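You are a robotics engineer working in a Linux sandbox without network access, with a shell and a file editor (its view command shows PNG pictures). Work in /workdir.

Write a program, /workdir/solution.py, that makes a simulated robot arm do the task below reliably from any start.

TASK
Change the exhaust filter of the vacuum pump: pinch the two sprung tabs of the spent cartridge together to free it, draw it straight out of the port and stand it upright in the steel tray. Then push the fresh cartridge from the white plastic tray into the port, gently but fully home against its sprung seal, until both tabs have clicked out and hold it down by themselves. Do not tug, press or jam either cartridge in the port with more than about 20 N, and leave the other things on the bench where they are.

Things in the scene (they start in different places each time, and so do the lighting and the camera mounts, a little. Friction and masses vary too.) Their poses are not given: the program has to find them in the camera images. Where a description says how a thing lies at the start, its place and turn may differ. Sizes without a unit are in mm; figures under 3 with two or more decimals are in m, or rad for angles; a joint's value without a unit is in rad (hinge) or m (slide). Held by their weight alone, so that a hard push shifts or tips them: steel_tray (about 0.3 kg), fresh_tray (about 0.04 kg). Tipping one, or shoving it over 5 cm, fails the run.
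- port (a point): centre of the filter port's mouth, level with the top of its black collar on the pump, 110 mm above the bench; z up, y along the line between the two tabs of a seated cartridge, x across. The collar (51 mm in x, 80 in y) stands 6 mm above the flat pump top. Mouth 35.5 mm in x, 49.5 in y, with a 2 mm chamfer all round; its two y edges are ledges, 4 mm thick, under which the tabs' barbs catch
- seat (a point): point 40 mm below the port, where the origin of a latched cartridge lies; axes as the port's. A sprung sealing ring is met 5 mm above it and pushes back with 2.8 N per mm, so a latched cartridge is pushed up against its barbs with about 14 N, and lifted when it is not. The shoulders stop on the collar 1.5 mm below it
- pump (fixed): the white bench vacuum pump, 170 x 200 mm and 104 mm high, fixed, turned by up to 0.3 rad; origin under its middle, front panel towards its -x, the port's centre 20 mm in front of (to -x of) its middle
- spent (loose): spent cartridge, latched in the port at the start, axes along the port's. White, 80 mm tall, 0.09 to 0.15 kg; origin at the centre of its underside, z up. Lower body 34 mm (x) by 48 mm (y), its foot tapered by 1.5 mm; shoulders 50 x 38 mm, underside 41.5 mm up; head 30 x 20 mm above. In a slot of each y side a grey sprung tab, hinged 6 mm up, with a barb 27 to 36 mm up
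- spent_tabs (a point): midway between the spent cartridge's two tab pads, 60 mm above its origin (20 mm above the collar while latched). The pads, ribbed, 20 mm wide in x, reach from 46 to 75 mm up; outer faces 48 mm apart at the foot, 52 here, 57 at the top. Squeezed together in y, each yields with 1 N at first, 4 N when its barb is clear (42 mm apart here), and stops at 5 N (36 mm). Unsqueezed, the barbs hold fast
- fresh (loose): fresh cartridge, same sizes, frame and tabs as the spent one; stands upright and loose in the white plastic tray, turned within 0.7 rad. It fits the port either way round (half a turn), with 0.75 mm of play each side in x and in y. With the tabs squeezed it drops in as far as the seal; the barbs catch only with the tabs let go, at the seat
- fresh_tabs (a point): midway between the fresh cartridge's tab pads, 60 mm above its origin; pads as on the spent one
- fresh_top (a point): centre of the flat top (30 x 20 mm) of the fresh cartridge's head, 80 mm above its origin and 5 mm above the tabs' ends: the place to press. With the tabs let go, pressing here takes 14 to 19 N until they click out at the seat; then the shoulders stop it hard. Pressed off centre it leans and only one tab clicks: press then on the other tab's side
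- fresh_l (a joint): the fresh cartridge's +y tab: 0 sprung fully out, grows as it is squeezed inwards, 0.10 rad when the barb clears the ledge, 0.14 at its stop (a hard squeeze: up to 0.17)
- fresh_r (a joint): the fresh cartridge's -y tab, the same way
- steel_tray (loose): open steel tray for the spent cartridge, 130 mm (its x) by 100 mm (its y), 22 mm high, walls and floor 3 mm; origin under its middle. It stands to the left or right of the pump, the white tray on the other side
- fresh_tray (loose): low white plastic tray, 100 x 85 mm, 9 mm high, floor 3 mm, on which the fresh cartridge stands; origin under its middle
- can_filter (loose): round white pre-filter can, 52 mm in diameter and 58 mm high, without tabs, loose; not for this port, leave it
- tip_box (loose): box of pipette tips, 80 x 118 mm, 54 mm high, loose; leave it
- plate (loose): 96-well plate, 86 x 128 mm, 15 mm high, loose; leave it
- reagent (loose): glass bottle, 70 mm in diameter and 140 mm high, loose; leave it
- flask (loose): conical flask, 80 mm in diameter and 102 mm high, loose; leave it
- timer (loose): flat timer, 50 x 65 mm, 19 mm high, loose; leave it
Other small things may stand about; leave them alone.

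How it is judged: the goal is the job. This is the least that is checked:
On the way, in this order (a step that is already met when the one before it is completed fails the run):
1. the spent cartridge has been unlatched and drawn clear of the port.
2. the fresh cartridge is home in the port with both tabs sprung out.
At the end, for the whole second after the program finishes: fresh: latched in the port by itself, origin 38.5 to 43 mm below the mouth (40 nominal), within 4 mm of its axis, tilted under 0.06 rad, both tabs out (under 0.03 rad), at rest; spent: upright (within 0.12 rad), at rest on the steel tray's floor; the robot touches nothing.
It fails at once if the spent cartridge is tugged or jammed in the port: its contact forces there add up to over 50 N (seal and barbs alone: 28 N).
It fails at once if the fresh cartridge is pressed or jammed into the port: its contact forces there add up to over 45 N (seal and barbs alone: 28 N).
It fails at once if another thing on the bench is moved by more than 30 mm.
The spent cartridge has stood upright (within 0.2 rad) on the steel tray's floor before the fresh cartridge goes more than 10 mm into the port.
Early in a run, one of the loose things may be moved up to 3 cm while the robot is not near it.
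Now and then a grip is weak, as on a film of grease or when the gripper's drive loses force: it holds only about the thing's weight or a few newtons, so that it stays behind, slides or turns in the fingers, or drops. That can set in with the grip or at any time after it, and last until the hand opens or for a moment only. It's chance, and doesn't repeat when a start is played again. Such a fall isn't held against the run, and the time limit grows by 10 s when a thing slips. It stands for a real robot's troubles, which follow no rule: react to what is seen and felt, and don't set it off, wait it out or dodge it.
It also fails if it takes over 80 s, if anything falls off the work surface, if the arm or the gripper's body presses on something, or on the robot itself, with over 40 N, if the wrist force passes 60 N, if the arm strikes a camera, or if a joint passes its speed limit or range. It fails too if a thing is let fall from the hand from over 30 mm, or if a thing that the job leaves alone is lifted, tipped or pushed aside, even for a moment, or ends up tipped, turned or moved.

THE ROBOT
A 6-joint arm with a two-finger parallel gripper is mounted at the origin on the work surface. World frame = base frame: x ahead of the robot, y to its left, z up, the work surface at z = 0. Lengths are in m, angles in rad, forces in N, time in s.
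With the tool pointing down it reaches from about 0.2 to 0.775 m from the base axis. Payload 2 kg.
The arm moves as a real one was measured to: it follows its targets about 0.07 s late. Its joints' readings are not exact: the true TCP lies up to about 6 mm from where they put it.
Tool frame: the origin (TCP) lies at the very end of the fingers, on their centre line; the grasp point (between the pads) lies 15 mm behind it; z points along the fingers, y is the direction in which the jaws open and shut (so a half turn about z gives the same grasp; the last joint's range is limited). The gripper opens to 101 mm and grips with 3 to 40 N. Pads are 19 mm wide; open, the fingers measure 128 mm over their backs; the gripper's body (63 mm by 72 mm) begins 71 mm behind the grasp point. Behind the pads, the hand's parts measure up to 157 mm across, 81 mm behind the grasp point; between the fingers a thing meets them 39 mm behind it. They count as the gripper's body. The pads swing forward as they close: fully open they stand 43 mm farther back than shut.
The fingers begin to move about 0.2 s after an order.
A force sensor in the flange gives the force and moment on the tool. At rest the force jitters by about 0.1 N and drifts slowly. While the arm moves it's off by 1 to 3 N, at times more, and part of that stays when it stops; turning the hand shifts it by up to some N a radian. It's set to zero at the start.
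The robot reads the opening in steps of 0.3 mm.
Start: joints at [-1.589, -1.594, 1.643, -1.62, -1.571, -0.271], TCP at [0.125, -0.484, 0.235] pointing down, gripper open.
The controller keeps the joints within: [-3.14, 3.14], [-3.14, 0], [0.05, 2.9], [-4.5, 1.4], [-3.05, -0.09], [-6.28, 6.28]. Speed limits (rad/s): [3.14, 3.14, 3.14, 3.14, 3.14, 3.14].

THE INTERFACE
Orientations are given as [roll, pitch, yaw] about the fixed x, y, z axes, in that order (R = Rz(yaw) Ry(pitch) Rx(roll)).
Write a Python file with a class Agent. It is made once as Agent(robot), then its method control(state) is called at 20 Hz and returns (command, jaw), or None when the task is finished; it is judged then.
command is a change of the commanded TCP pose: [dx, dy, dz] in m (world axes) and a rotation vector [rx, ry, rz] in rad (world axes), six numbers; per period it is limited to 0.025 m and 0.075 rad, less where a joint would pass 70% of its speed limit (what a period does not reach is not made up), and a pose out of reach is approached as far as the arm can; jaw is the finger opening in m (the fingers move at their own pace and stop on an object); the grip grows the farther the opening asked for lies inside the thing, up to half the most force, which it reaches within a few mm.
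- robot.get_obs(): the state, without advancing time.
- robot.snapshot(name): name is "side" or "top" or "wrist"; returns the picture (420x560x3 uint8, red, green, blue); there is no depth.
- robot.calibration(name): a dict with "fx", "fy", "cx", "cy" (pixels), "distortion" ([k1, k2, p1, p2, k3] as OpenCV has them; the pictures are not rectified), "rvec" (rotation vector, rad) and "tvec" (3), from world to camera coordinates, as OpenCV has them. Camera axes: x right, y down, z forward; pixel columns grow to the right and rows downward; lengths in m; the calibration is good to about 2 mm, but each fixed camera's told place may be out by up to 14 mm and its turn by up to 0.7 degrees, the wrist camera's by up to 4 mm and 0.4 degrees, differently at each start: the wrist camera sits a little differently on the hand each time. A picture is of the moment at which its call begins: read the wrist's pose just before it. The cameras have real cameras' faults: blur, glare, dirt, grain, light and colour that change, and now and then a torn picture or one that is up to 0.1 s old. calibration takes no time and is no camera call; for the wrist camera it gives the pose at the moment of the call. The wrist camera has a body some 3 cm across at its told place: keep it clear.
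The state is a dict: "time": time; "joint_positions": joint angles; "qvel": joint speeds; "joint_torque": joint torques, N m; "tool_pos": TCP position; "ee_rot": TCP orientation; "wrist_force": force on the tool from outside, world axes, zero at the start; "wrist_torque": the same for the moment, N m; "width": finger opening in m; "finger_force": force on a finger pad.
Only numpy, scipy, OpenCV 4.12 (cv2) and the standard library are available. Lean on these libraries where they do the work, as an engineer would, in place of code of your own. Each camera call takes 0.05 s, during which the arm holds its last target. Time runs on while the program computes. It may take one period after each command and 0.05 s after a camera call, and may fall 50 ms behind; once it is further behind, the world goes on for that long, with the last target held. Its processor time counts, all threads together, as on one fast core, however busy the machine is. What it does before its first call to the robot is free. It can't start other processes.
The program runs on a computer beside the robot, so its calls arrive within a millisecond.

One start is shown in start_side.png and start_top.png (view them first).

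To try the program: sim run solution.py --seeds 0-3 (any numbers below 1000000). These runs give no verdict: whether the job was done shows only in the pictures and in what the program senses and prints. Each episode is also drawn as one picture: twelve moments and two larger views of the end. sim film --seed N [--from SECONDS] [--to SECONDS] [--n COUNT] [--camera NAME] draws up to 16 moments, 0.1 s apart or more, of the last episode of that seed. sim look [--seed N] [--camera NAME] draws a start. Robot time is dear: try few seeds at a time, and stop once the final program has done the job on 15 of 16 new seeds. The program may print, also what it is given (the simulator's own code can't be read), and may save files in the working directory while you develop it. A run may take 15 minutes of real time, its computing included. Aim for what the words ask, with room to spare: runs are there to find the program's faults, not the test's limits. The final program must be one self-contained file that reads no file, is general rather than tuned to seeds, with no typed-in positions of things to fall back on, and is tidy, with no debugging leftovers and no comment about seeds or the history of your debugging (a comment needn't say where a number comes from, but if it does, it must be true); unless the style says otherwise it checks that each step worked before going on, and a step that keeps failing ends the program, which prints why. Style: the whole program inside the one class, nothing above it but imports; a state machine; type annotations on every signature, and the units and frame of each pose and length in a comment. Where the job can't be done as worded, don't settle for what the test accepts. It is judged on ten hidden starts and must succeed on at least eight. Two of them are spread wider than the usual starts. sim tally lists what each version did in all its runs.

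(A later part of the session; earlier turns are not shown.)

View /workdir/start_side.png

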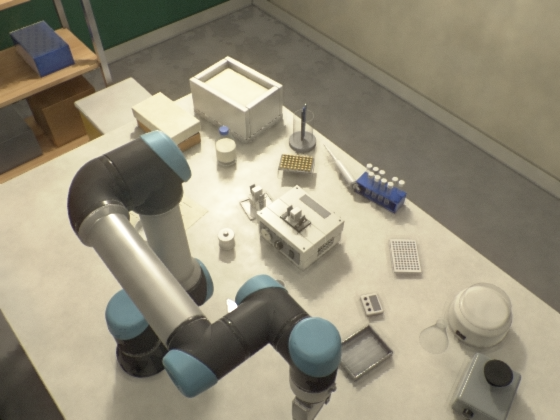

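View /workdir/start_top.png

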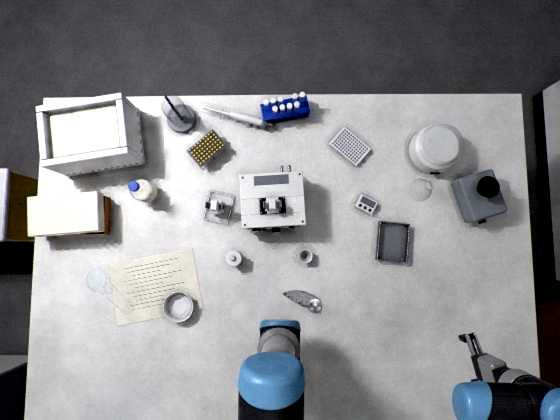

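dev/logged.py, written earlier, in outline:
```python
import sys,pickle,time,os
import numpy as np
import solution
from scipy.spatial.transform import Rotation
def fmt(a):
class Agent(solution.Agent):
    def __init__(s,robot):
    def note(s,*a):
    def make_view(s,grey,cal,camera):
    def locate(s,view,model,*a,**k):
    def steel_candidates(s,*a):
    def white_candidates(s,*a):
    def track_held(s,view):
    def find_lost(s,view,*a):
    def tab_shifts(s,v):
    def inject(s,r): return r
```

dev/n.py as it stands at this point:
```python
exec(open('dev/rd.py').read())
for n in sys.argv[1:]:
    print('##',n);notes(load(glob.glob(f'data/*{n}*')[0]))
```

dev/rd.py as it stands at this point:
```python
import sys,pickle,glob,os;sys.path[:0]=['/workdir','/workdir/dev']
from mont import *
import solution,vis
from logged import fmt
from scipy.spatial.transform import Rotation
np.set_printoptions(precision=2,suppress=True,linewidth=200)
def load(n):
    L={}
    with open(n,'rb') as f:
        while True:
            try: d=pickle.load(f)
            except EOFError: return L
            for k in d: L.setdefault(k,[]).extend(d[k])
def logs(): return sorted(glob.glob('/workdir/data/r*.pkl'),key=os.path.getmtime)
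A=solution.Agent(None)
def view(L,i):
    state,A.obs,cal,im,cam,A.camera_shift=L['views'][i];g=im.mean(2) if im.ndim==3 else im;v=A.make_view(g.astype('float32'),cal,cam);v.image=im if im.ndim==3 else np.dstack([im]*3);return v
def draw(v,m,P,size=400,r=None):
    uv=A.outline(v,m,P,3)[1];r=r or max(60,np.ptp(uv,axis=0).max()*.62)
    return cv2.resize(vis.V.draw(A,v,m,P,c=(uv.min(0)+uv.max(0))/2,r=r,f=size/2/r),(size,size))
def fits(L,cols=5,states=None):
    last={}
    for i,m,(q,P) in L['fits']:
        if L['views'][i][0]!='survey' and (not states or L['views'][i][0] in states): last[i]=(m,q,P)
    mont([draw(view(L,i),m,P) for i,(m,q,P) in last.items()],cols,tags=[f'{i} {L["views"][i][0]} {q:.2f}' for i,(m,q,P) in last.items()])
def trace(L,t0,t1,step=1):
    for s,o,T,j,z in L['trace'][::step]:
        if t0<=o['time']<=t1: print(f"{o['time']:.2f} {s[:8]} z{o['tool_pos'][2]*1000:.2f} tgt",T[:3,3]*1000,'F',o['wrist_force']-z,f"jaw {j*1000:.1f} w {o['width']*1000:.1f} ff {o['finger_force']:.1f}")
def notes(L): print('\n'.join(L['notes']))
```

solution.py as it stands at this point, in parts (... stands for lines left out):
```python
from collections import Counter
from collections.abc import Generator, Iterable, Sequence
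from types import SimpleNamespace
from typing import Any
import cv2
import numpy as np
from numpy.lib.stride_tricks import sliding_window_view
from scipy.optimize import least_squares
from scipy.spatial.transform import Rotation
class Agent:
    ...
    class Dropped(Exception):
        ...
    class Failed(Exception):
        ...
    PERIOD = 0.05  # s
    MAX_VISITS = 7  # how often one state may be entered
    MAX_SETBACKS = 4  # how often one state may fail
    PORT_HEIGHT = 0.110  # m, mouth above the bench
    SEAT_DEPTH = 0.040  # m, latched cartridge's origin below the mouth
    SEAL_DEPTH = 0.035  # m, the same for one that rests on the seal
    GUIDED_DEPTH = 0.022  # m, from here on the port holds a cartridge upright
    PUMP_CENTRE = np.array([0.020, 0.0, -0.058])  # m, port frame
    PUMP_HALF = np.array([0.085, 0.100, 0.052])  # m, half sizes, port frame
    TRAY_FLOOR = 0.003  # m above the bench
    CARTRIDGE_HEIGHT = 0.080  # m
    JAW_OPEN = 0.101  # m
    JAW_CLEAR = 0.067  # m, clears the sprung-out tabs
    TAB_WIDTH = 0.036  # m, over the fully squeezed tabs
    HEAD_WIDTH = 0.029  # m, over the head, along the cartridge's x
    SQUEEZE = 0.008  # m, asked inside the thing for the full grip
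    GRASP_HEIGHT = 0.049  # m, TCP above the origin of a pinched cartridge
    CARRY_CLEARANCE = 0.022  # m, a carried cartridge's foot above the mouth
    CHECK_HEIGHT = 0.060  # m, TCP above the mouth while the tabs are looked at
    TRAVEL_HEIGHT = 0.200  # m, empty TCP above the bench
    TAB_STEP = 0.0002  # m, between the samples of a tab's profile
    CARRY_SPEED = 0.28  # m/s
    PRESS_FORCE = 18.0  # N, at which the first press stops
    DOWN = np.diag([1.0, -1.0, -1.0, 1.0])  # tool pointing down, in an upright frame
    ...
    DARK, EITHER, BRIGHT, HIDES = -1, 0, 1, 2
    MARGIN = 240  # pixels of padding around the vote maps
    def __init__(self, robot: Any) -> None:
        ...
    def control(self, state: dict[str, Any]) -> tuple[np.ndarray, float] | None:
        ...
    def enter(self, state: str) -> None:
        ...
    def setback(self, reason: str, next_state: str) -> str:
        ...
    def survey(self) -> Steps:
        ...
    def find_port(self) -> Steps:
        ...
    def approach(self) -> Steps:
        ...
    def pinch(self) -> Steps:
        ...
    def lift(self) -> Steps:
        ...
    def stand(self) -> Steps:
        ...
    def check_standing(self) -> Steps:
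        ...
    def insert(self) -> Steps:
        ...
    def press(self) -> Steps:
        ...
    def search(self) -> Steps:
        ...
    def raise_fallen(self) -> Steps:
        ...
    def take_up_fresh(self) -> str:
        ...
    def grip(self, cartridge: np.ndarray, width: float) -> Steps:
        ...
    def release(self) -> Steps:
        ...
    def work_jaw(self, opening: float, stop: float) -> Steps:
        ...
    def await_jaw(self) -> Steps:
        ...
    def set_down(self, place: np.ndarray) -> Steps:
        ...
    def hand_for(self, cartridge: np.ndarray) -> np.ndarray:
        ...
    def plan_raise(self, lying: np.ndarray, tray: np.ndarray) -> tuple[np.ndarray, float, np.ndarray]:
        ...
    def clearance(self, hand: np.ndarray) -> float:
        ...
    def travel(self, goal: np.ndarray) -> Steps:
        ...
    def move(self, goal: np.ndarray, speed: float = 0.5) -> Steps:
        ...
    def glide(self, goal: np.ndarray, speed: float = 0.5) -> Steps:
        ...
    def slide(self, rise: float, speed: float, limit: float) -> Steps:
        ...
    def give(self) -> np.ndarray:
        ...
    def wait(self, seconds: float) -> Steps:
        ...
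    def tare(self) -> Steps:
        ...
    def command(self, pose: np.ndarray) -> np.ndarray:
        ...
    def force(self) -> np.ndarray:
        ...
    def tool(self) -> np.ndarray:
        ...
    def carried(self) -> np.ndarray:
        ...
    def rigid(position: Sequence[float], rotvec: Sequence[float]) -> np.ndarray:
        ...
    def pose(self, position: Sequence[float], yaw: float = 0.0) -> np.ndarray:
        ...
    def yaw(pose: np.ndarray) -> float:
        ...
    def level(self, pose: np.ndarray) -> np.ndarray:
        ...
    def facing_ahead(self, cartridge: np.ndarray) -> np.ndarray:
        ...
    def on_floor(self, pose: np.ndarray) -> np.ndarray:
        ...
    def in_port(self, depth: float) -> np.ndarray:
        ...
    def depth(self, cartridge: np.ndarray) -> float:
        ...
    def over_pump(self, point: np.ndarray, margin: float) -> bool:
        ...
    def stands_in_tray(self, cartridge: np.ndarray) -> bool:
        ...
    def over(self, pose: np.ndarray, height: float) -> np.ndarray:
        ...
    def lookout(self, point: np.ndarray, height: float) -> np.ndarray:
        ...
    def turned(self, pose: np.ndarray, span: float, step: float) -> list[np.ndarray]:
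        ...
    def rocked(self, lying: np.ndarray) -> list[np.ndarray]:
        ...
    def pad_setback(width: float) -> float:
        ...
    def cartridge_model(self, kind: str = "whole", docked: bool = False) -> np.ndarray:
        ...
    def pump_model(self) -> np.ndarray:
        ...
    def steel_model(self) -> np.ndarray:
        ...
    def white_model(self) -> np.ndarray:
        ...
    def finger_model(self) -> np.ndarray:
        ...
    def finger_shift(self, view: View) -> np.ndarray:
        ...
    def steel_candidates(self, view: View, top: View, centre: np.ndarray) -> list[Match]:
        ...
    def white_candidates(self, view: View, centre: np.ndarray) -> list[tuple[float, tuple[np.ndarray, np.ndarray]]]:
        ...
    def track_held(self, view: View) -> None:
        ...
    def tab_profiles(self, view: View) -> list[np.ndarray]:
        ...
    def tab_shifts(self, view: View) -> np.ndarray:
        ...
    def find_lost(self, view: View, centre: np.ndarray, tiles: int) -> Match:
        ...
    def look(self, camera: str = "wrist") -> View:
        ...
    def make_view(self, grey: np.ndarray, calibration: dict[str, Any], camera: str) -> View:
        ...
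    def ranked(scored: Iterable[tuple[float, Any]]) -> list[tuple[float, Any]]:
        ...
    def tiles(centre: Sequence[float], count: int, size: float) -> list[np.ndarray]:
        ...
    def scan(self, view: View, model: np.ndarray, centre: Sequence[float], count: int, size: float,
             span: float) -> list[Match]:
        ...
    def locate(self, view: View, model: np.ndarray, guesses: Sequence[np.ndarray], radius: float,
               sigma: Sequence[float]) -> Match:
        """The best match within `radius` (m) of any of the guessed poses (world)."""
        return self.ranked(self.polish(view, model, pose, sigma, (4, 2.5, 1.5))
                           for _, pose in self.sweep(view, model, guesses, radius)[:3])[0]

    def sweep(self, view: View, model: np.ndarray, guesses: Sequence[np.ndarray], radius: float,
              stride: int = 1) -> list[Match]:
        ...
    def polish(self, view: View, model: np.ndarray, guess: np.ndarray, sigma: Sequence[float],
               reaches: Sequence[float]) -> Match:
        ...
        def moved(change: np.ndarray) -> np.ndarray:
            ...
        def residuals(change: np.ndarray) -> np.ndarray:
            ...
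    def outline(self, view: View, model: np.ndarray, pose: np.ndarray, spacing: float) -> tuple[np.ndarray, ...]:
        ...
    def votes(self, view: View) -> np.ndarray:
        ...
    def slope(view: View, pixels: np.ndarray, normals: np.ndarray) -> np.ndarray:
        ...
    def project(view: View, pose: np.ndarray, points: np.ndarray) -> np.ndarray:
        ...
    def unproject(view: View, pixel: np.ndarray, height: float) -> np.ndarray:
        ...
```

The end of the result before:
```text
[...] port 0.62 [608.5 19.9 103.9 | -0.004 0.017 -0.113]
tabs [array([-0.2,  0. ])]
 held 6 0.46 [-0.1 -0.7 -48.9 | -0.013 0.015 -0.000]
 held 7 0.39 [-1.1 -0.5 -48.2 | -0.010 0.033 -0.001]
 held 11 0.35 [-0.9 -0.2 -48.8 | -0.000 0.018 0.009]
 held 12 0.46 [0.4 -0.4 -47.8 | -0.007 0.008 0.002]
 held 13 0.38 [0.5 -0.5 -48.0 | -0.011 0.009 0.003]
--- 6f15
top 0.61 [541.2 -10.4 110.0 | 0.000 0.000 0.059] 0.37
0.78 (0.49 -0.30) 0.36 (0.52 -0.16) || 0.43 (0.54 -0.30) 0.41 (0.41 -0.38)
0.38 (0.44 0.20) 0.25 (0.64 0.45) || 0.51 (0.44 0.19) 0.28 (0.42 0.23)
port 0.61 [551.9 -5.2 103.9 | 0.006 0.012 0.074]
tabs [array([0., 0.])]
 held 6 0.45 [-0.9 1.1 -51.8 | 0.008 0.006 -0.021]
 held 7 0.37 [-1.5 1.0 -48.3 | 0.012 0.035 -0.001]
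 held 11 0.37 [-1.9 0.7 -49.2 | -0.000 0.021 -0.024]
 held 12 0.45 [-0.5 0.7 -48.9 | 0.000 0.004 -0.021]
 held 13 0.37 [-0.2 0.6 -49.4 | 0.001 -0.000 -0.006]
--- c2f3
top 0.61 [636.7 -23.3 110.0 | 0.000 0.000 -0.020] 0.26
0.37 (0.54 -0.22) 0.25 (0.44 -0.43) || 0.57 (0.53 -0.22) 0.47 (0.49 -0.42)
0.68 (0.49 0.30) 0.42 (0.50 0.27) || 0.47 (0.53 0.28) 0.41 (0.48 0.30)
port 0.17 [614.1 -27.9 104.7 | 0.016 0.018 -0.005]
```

```bash
cd /workdir; python3 - <<'E'
exec(open('dev/ed.py').read())
between('''        return self.ranked(self.polish(view, model, pose, sigma, (4, 2.5, 1.5))''','    def sweep','''        rough = self.sweep(view, model, guesses, radius)[:3]
        if radius > 0.015:  # a long shift changes the perspective: sweep again from where it led
            shift = (rough[0][1] - guesses[0])[:3, 3] * (1, 1, 0)  # m, world
            rough[2:] = self.sweep(view, model, [self.pose(shift) @ guess for guess in guesses], 0.008)[:2]
        return self.ranked(self.polish(view, model, pose, sigma, (5, 2.5, 1.5)) for _, pose in rough)[0]

''')
save()
E
cat > dev/t11.py <<'E'
exec(open('dev/rd.py').read())
G=lambda n:load(glob.glob(f'data/*{n}*')[0])
L=G('c2f3')
for dx,dy,a in ((0,0,0),(.01,.02,.05),(-.04,-.02,-.03),(0,-.03,.1)):
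  A.port=A.pose((.6367+dx,-.0233+dy,.11),-.02+a)
  print(fmt(A.locate(view(L,4),A.pump_model(),[p for e in (-.006,0,.006) for p in A.turned(A.in_port(e),.12,.02)],.05,(0.01, 0.01, 0.005, 0.01, 0.01, 0.1))))
E
python3 dev/t11.py
cat > dev/drop.py <<'E'
import sys;sys.path[:0]=['/workdir/dev']
import logged, numpy as np
class Agent(logged.Agent):
    k=0
    def inject(s,r):
        if r is None: return r
        if s.k==0 and s.state=='stand' and np.linalg.norm((s.tool()-s.port)[:2,3])>.03: s.k=1
        if 0<s.k<9: s.k+=1; return r[0],.06
        return r
E
sim run dev/drop.py --seeds 31;python3 dev/n.py $(ls -t data | head -1)
```

```text
0.58 [618.0 -27.8 104.3 | -0.003 0.018 -0.002]
0.58 [618.0 -27.8 104.2 | -0.006 0.016 -0.001]
0.58 [618.0 -27.8 104.2 | -0.006 0.016 -0.001]
0.58 [618.0 -27.8 104.3 | -0.003 0.018 -0.002]
seed 31: ran (57.33 s, 16.58 s of it while the program computed)
  peaks (forces smoothed over 0.04 s; joint_speed as a share of its limit): {'wrist_N': 4.56, 'joint_speed': 0.7}
  printed:
    log /workdir/data/r2149974_d534.pkl
    15.8 s, stand (spent): the cartridge slipped out of the fingers; going on with 'search'.
    17.6 s, search (spent): the cartridge is not found; going on with 'search'.
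    33.6 s, raise_fallen (spent): the lying cartridge is not gripped; going on with 'search'.
    41.4 s, raise_fallen (spent): the lying cartridge is not seen from close by; going on with 'search'.
    48.0 s, raise_fallen (spent): the lying cartridge is not seen from close by; going on with 'search'.
    Gave up in state 'approach' (spent cartridge): the arm does not reach its goal.
seed 31 drawn, picture: /workdir/pics/film_13_31.png
1 run
## r2149974_d534.pkl
2.7 survey steel 0.37 [537.1 -218.6 0.0 | 0.000 0.000 0.073] 0.25 [605.6 -146.2 0.0 | 0.000 0.000 -0.001]
5.1 survey steel 0.67 [492.2 302.3 0.0 | 0.000 0.000 0.302] 0.43 [502.6 267.0 0.0 | 0.000 0.000 0.294]
5.1 survey white 0.59 [525.8 -220.7 -0.0 | 0.000 0.000 0.450] 0.48 [487.4 -417.3 -0.0 | 0.000 0.000 -0.450]
8.8 find_port locate 4 0.57 [618.0 -27.8 104.1 | -0.004 0.017 -0.002]
9.8 find_port locate 5 0.60 [618.0 -27.1 104.3 | -0.005 0.018 -0.001]
14.1 lift held 6 0.36 [-0.2 -0.5 -48.3 | -0.006 0.028 -0.003] 0.0341 19.44
17.6 search lost 7 0.20 [470.6 94.5 -8.5 | -0.043 0.016 1.639]
21.9 search lost 8 0.21 [520.1 348.7 27.1 | -0.534 -1.386 2.364]
26.1 raise_fallen locate 9 0.23 [523.1 347.4 29.5 | -0.550 -1.400 2.409]
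36.6 search lost 10 0.23 [276.1 526.4 -29.7 | 1.423 0.060 2.560]
41.4 raise_fallen locate 11 0.0591 [276.9 538.8 -23.8 | 1.470 0.042 2.692]
43.6 search lost 12 0.26 [129.6 702.3 -16.5 | 1.426 0.034 2.561]
48.0 raise_fallen locate 13 0.0430 [131.7 710.4 -15.0 | 1.545 -0.002 2.670]
50.1 search lost 14 0.24 [182.4 918.4 -30.6 | 0.068 -0.139 -0.429]
```

```bash
cd /workdir; python3 -c "
exec(open('dev/rd.py').read())
L=load(logs()[-1]);o=[]
for i in (7,8,9,10):
    v=view(L,i);m,(q,P)=[(m,r) for k,m,r in L['fits'] if k==i][-1];im=np.clip(v.image*(250/np.percentile(v.image,99.5)),0,255).astype('uint8');im=cv2.resize(im,None,fx=1.5,fy=1.5,interpolation=cv2.INTER_CUBIC)
    for u in A.outline(v,m,P,3)[1]: cv2.circle(im,tuple(((u+.5)*1.5).astype(int)),0,(255,0,0),-1)
    o.append(im)
mont(o,2)"; sim film --seed 31 --from 15 --to 17.2 --n 8 --camera side
```

View /workdir/m.png

View /workdir/pics/film_13_31.png

```text
picture: /workdir/pics/part_0_31.png
```

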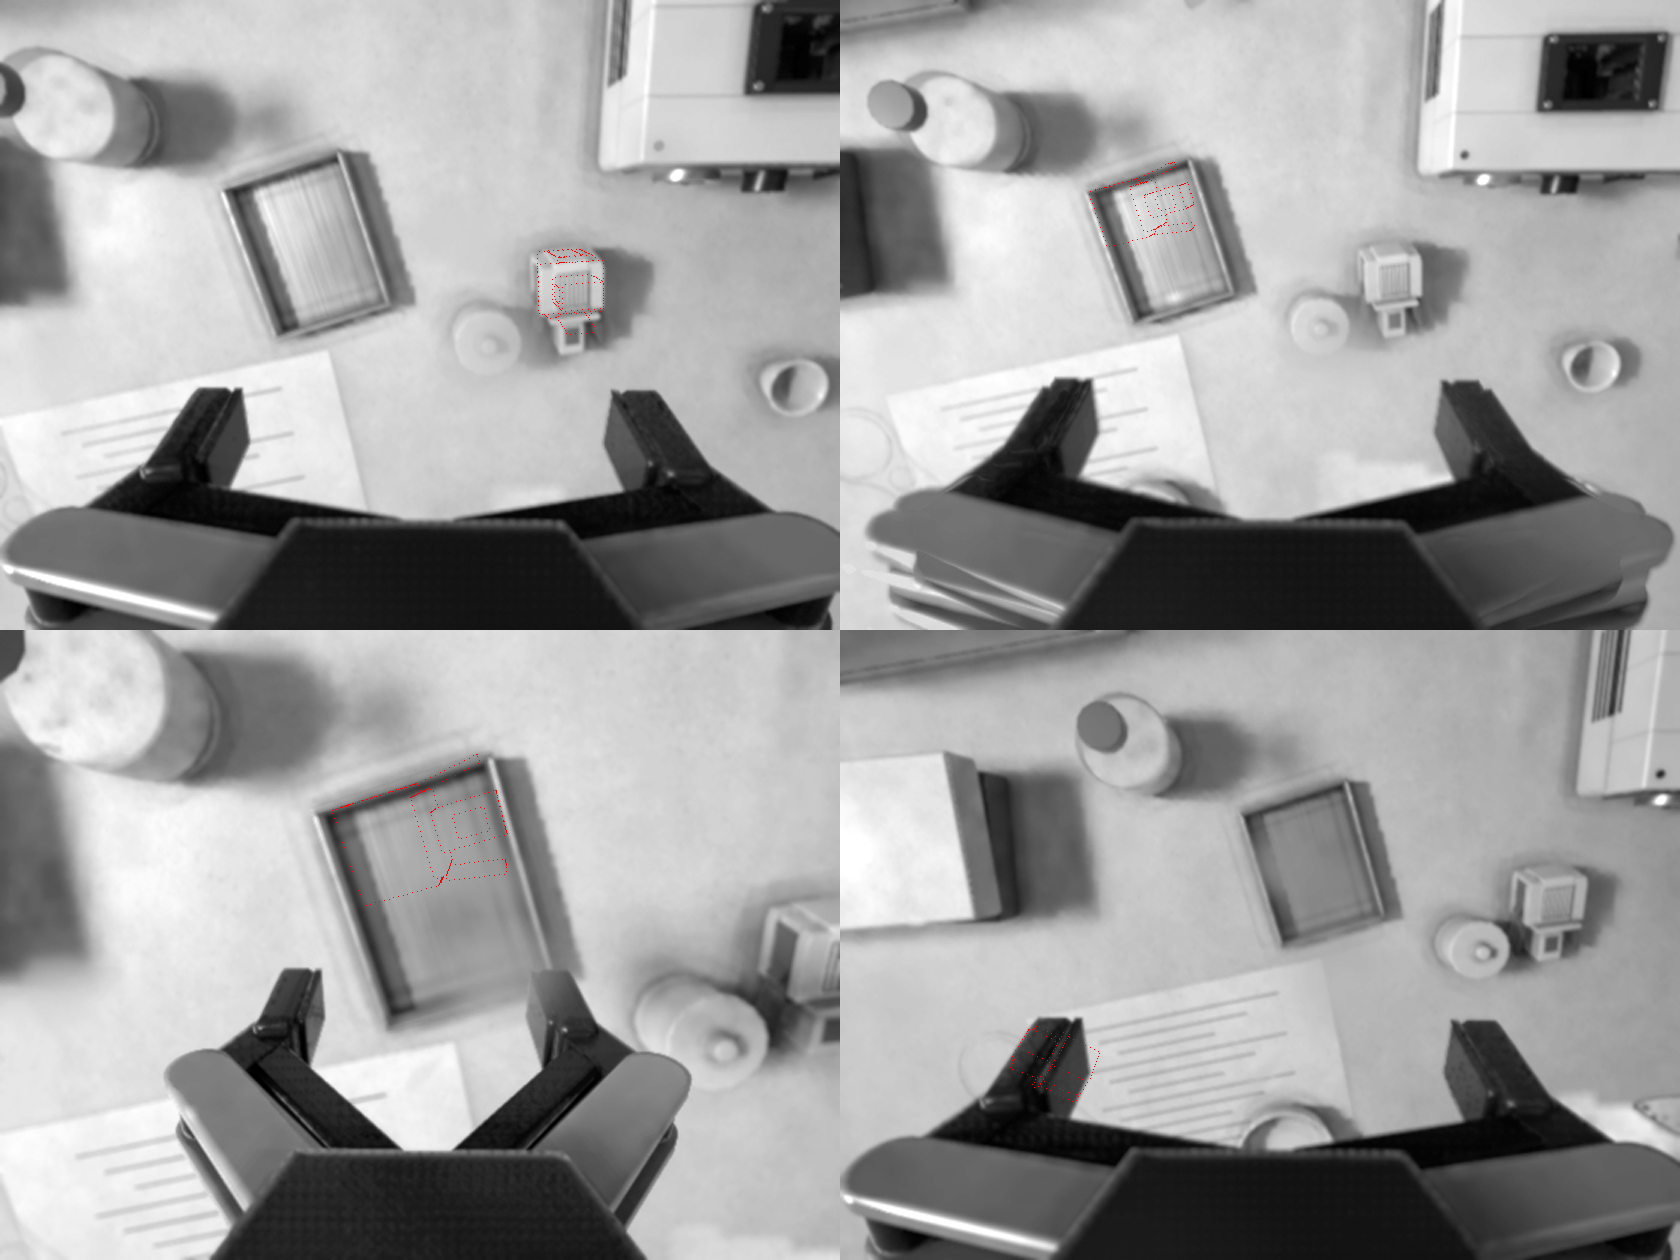

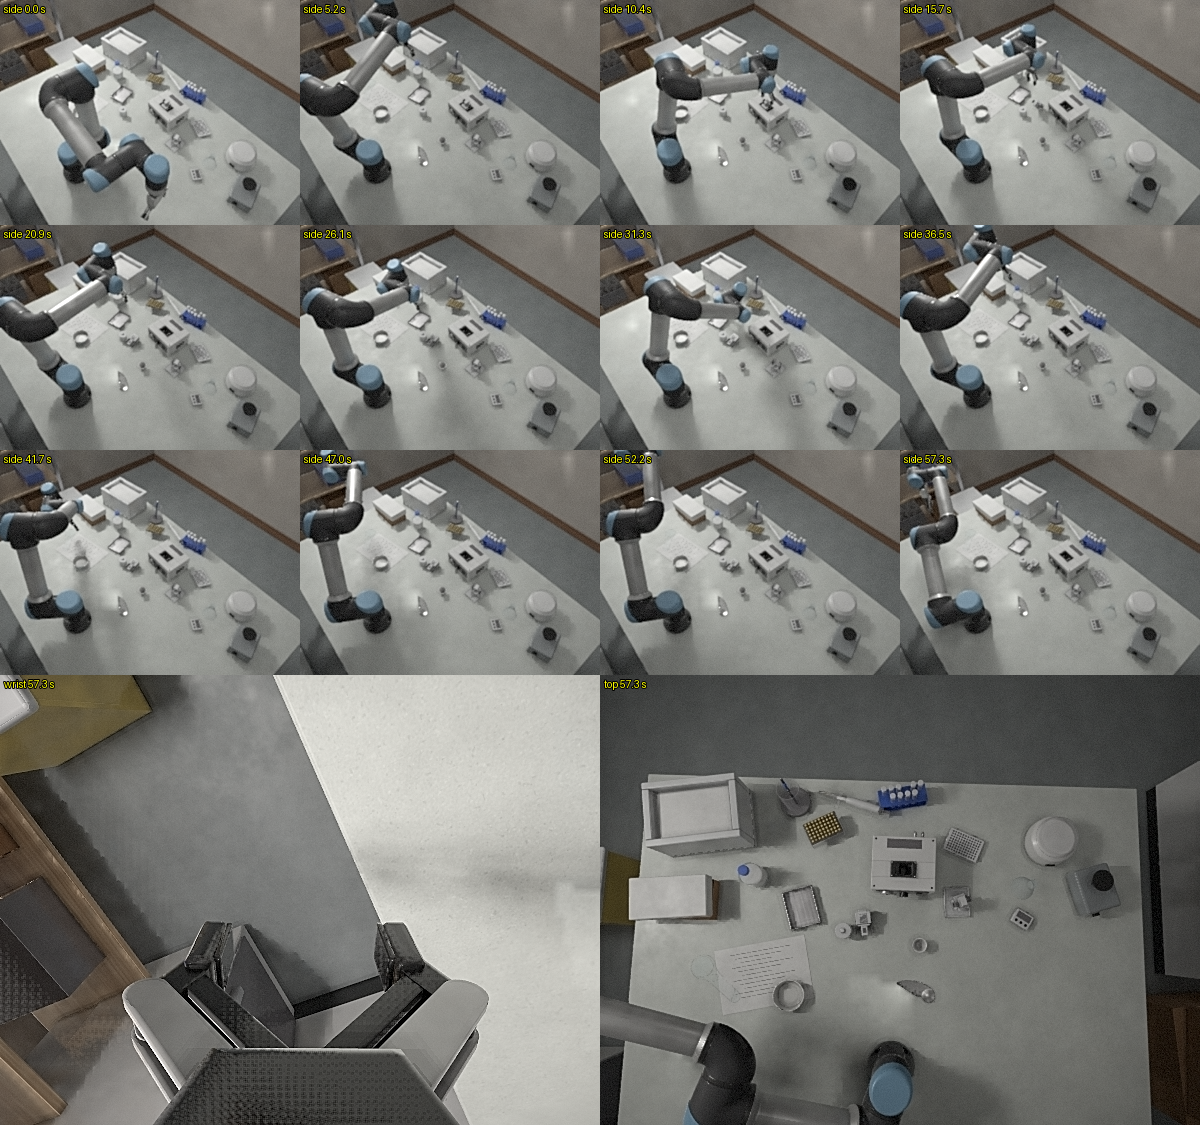

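```bash
cd /workdir; cat > dev/t12.py <<'E'
exec(open('dev/rd.py').read())
L=load(glob.glob('data/*d534*')[0]);A.port=A.pose((.618,-.027,.1043));A.bench=-.0057
m=A.cartridge_model();o=[]
for i in (7,8,10):
    v=view(L,i)
    for pitch in (.2,):
        g=[p@A.rigid((.04,0,.016),(0,pitch-np.pi/2,0)) for p in A.turned(A.pose((.45,.095,-.005)),np.pi,np.pi/40)]
        r=A.locate(v,m,g,.03,(0.01, 0.01, 0.003, 0.05, 0.05, 0.1));print(i,pitch,fmt(r),r[1][:3,2])
    o.append(draw(v,m,r[1],600,45))
    o.append(draw(v,m[:1],r[1]@A.pose((0,0,-.04)),600,45))
mont(o,3)
E
python3 dev/t12.py
```

View /workdir/m.png

```text
7 0.2 0.19 [474.8 38.3 33.7 | -0.823 -1.471 -0.733] [-0.01  1.    0.07]
8 0.2 0.17 [468.0 35.9 19.3 | -0.902 -1.336 -0.712] [0.06 0.99 0.14]
10 0.2 0.20 [490.9 85.0 11.4 | -0.575 -1.451 0.513] [-0.99  0.07  0.1 ]
```

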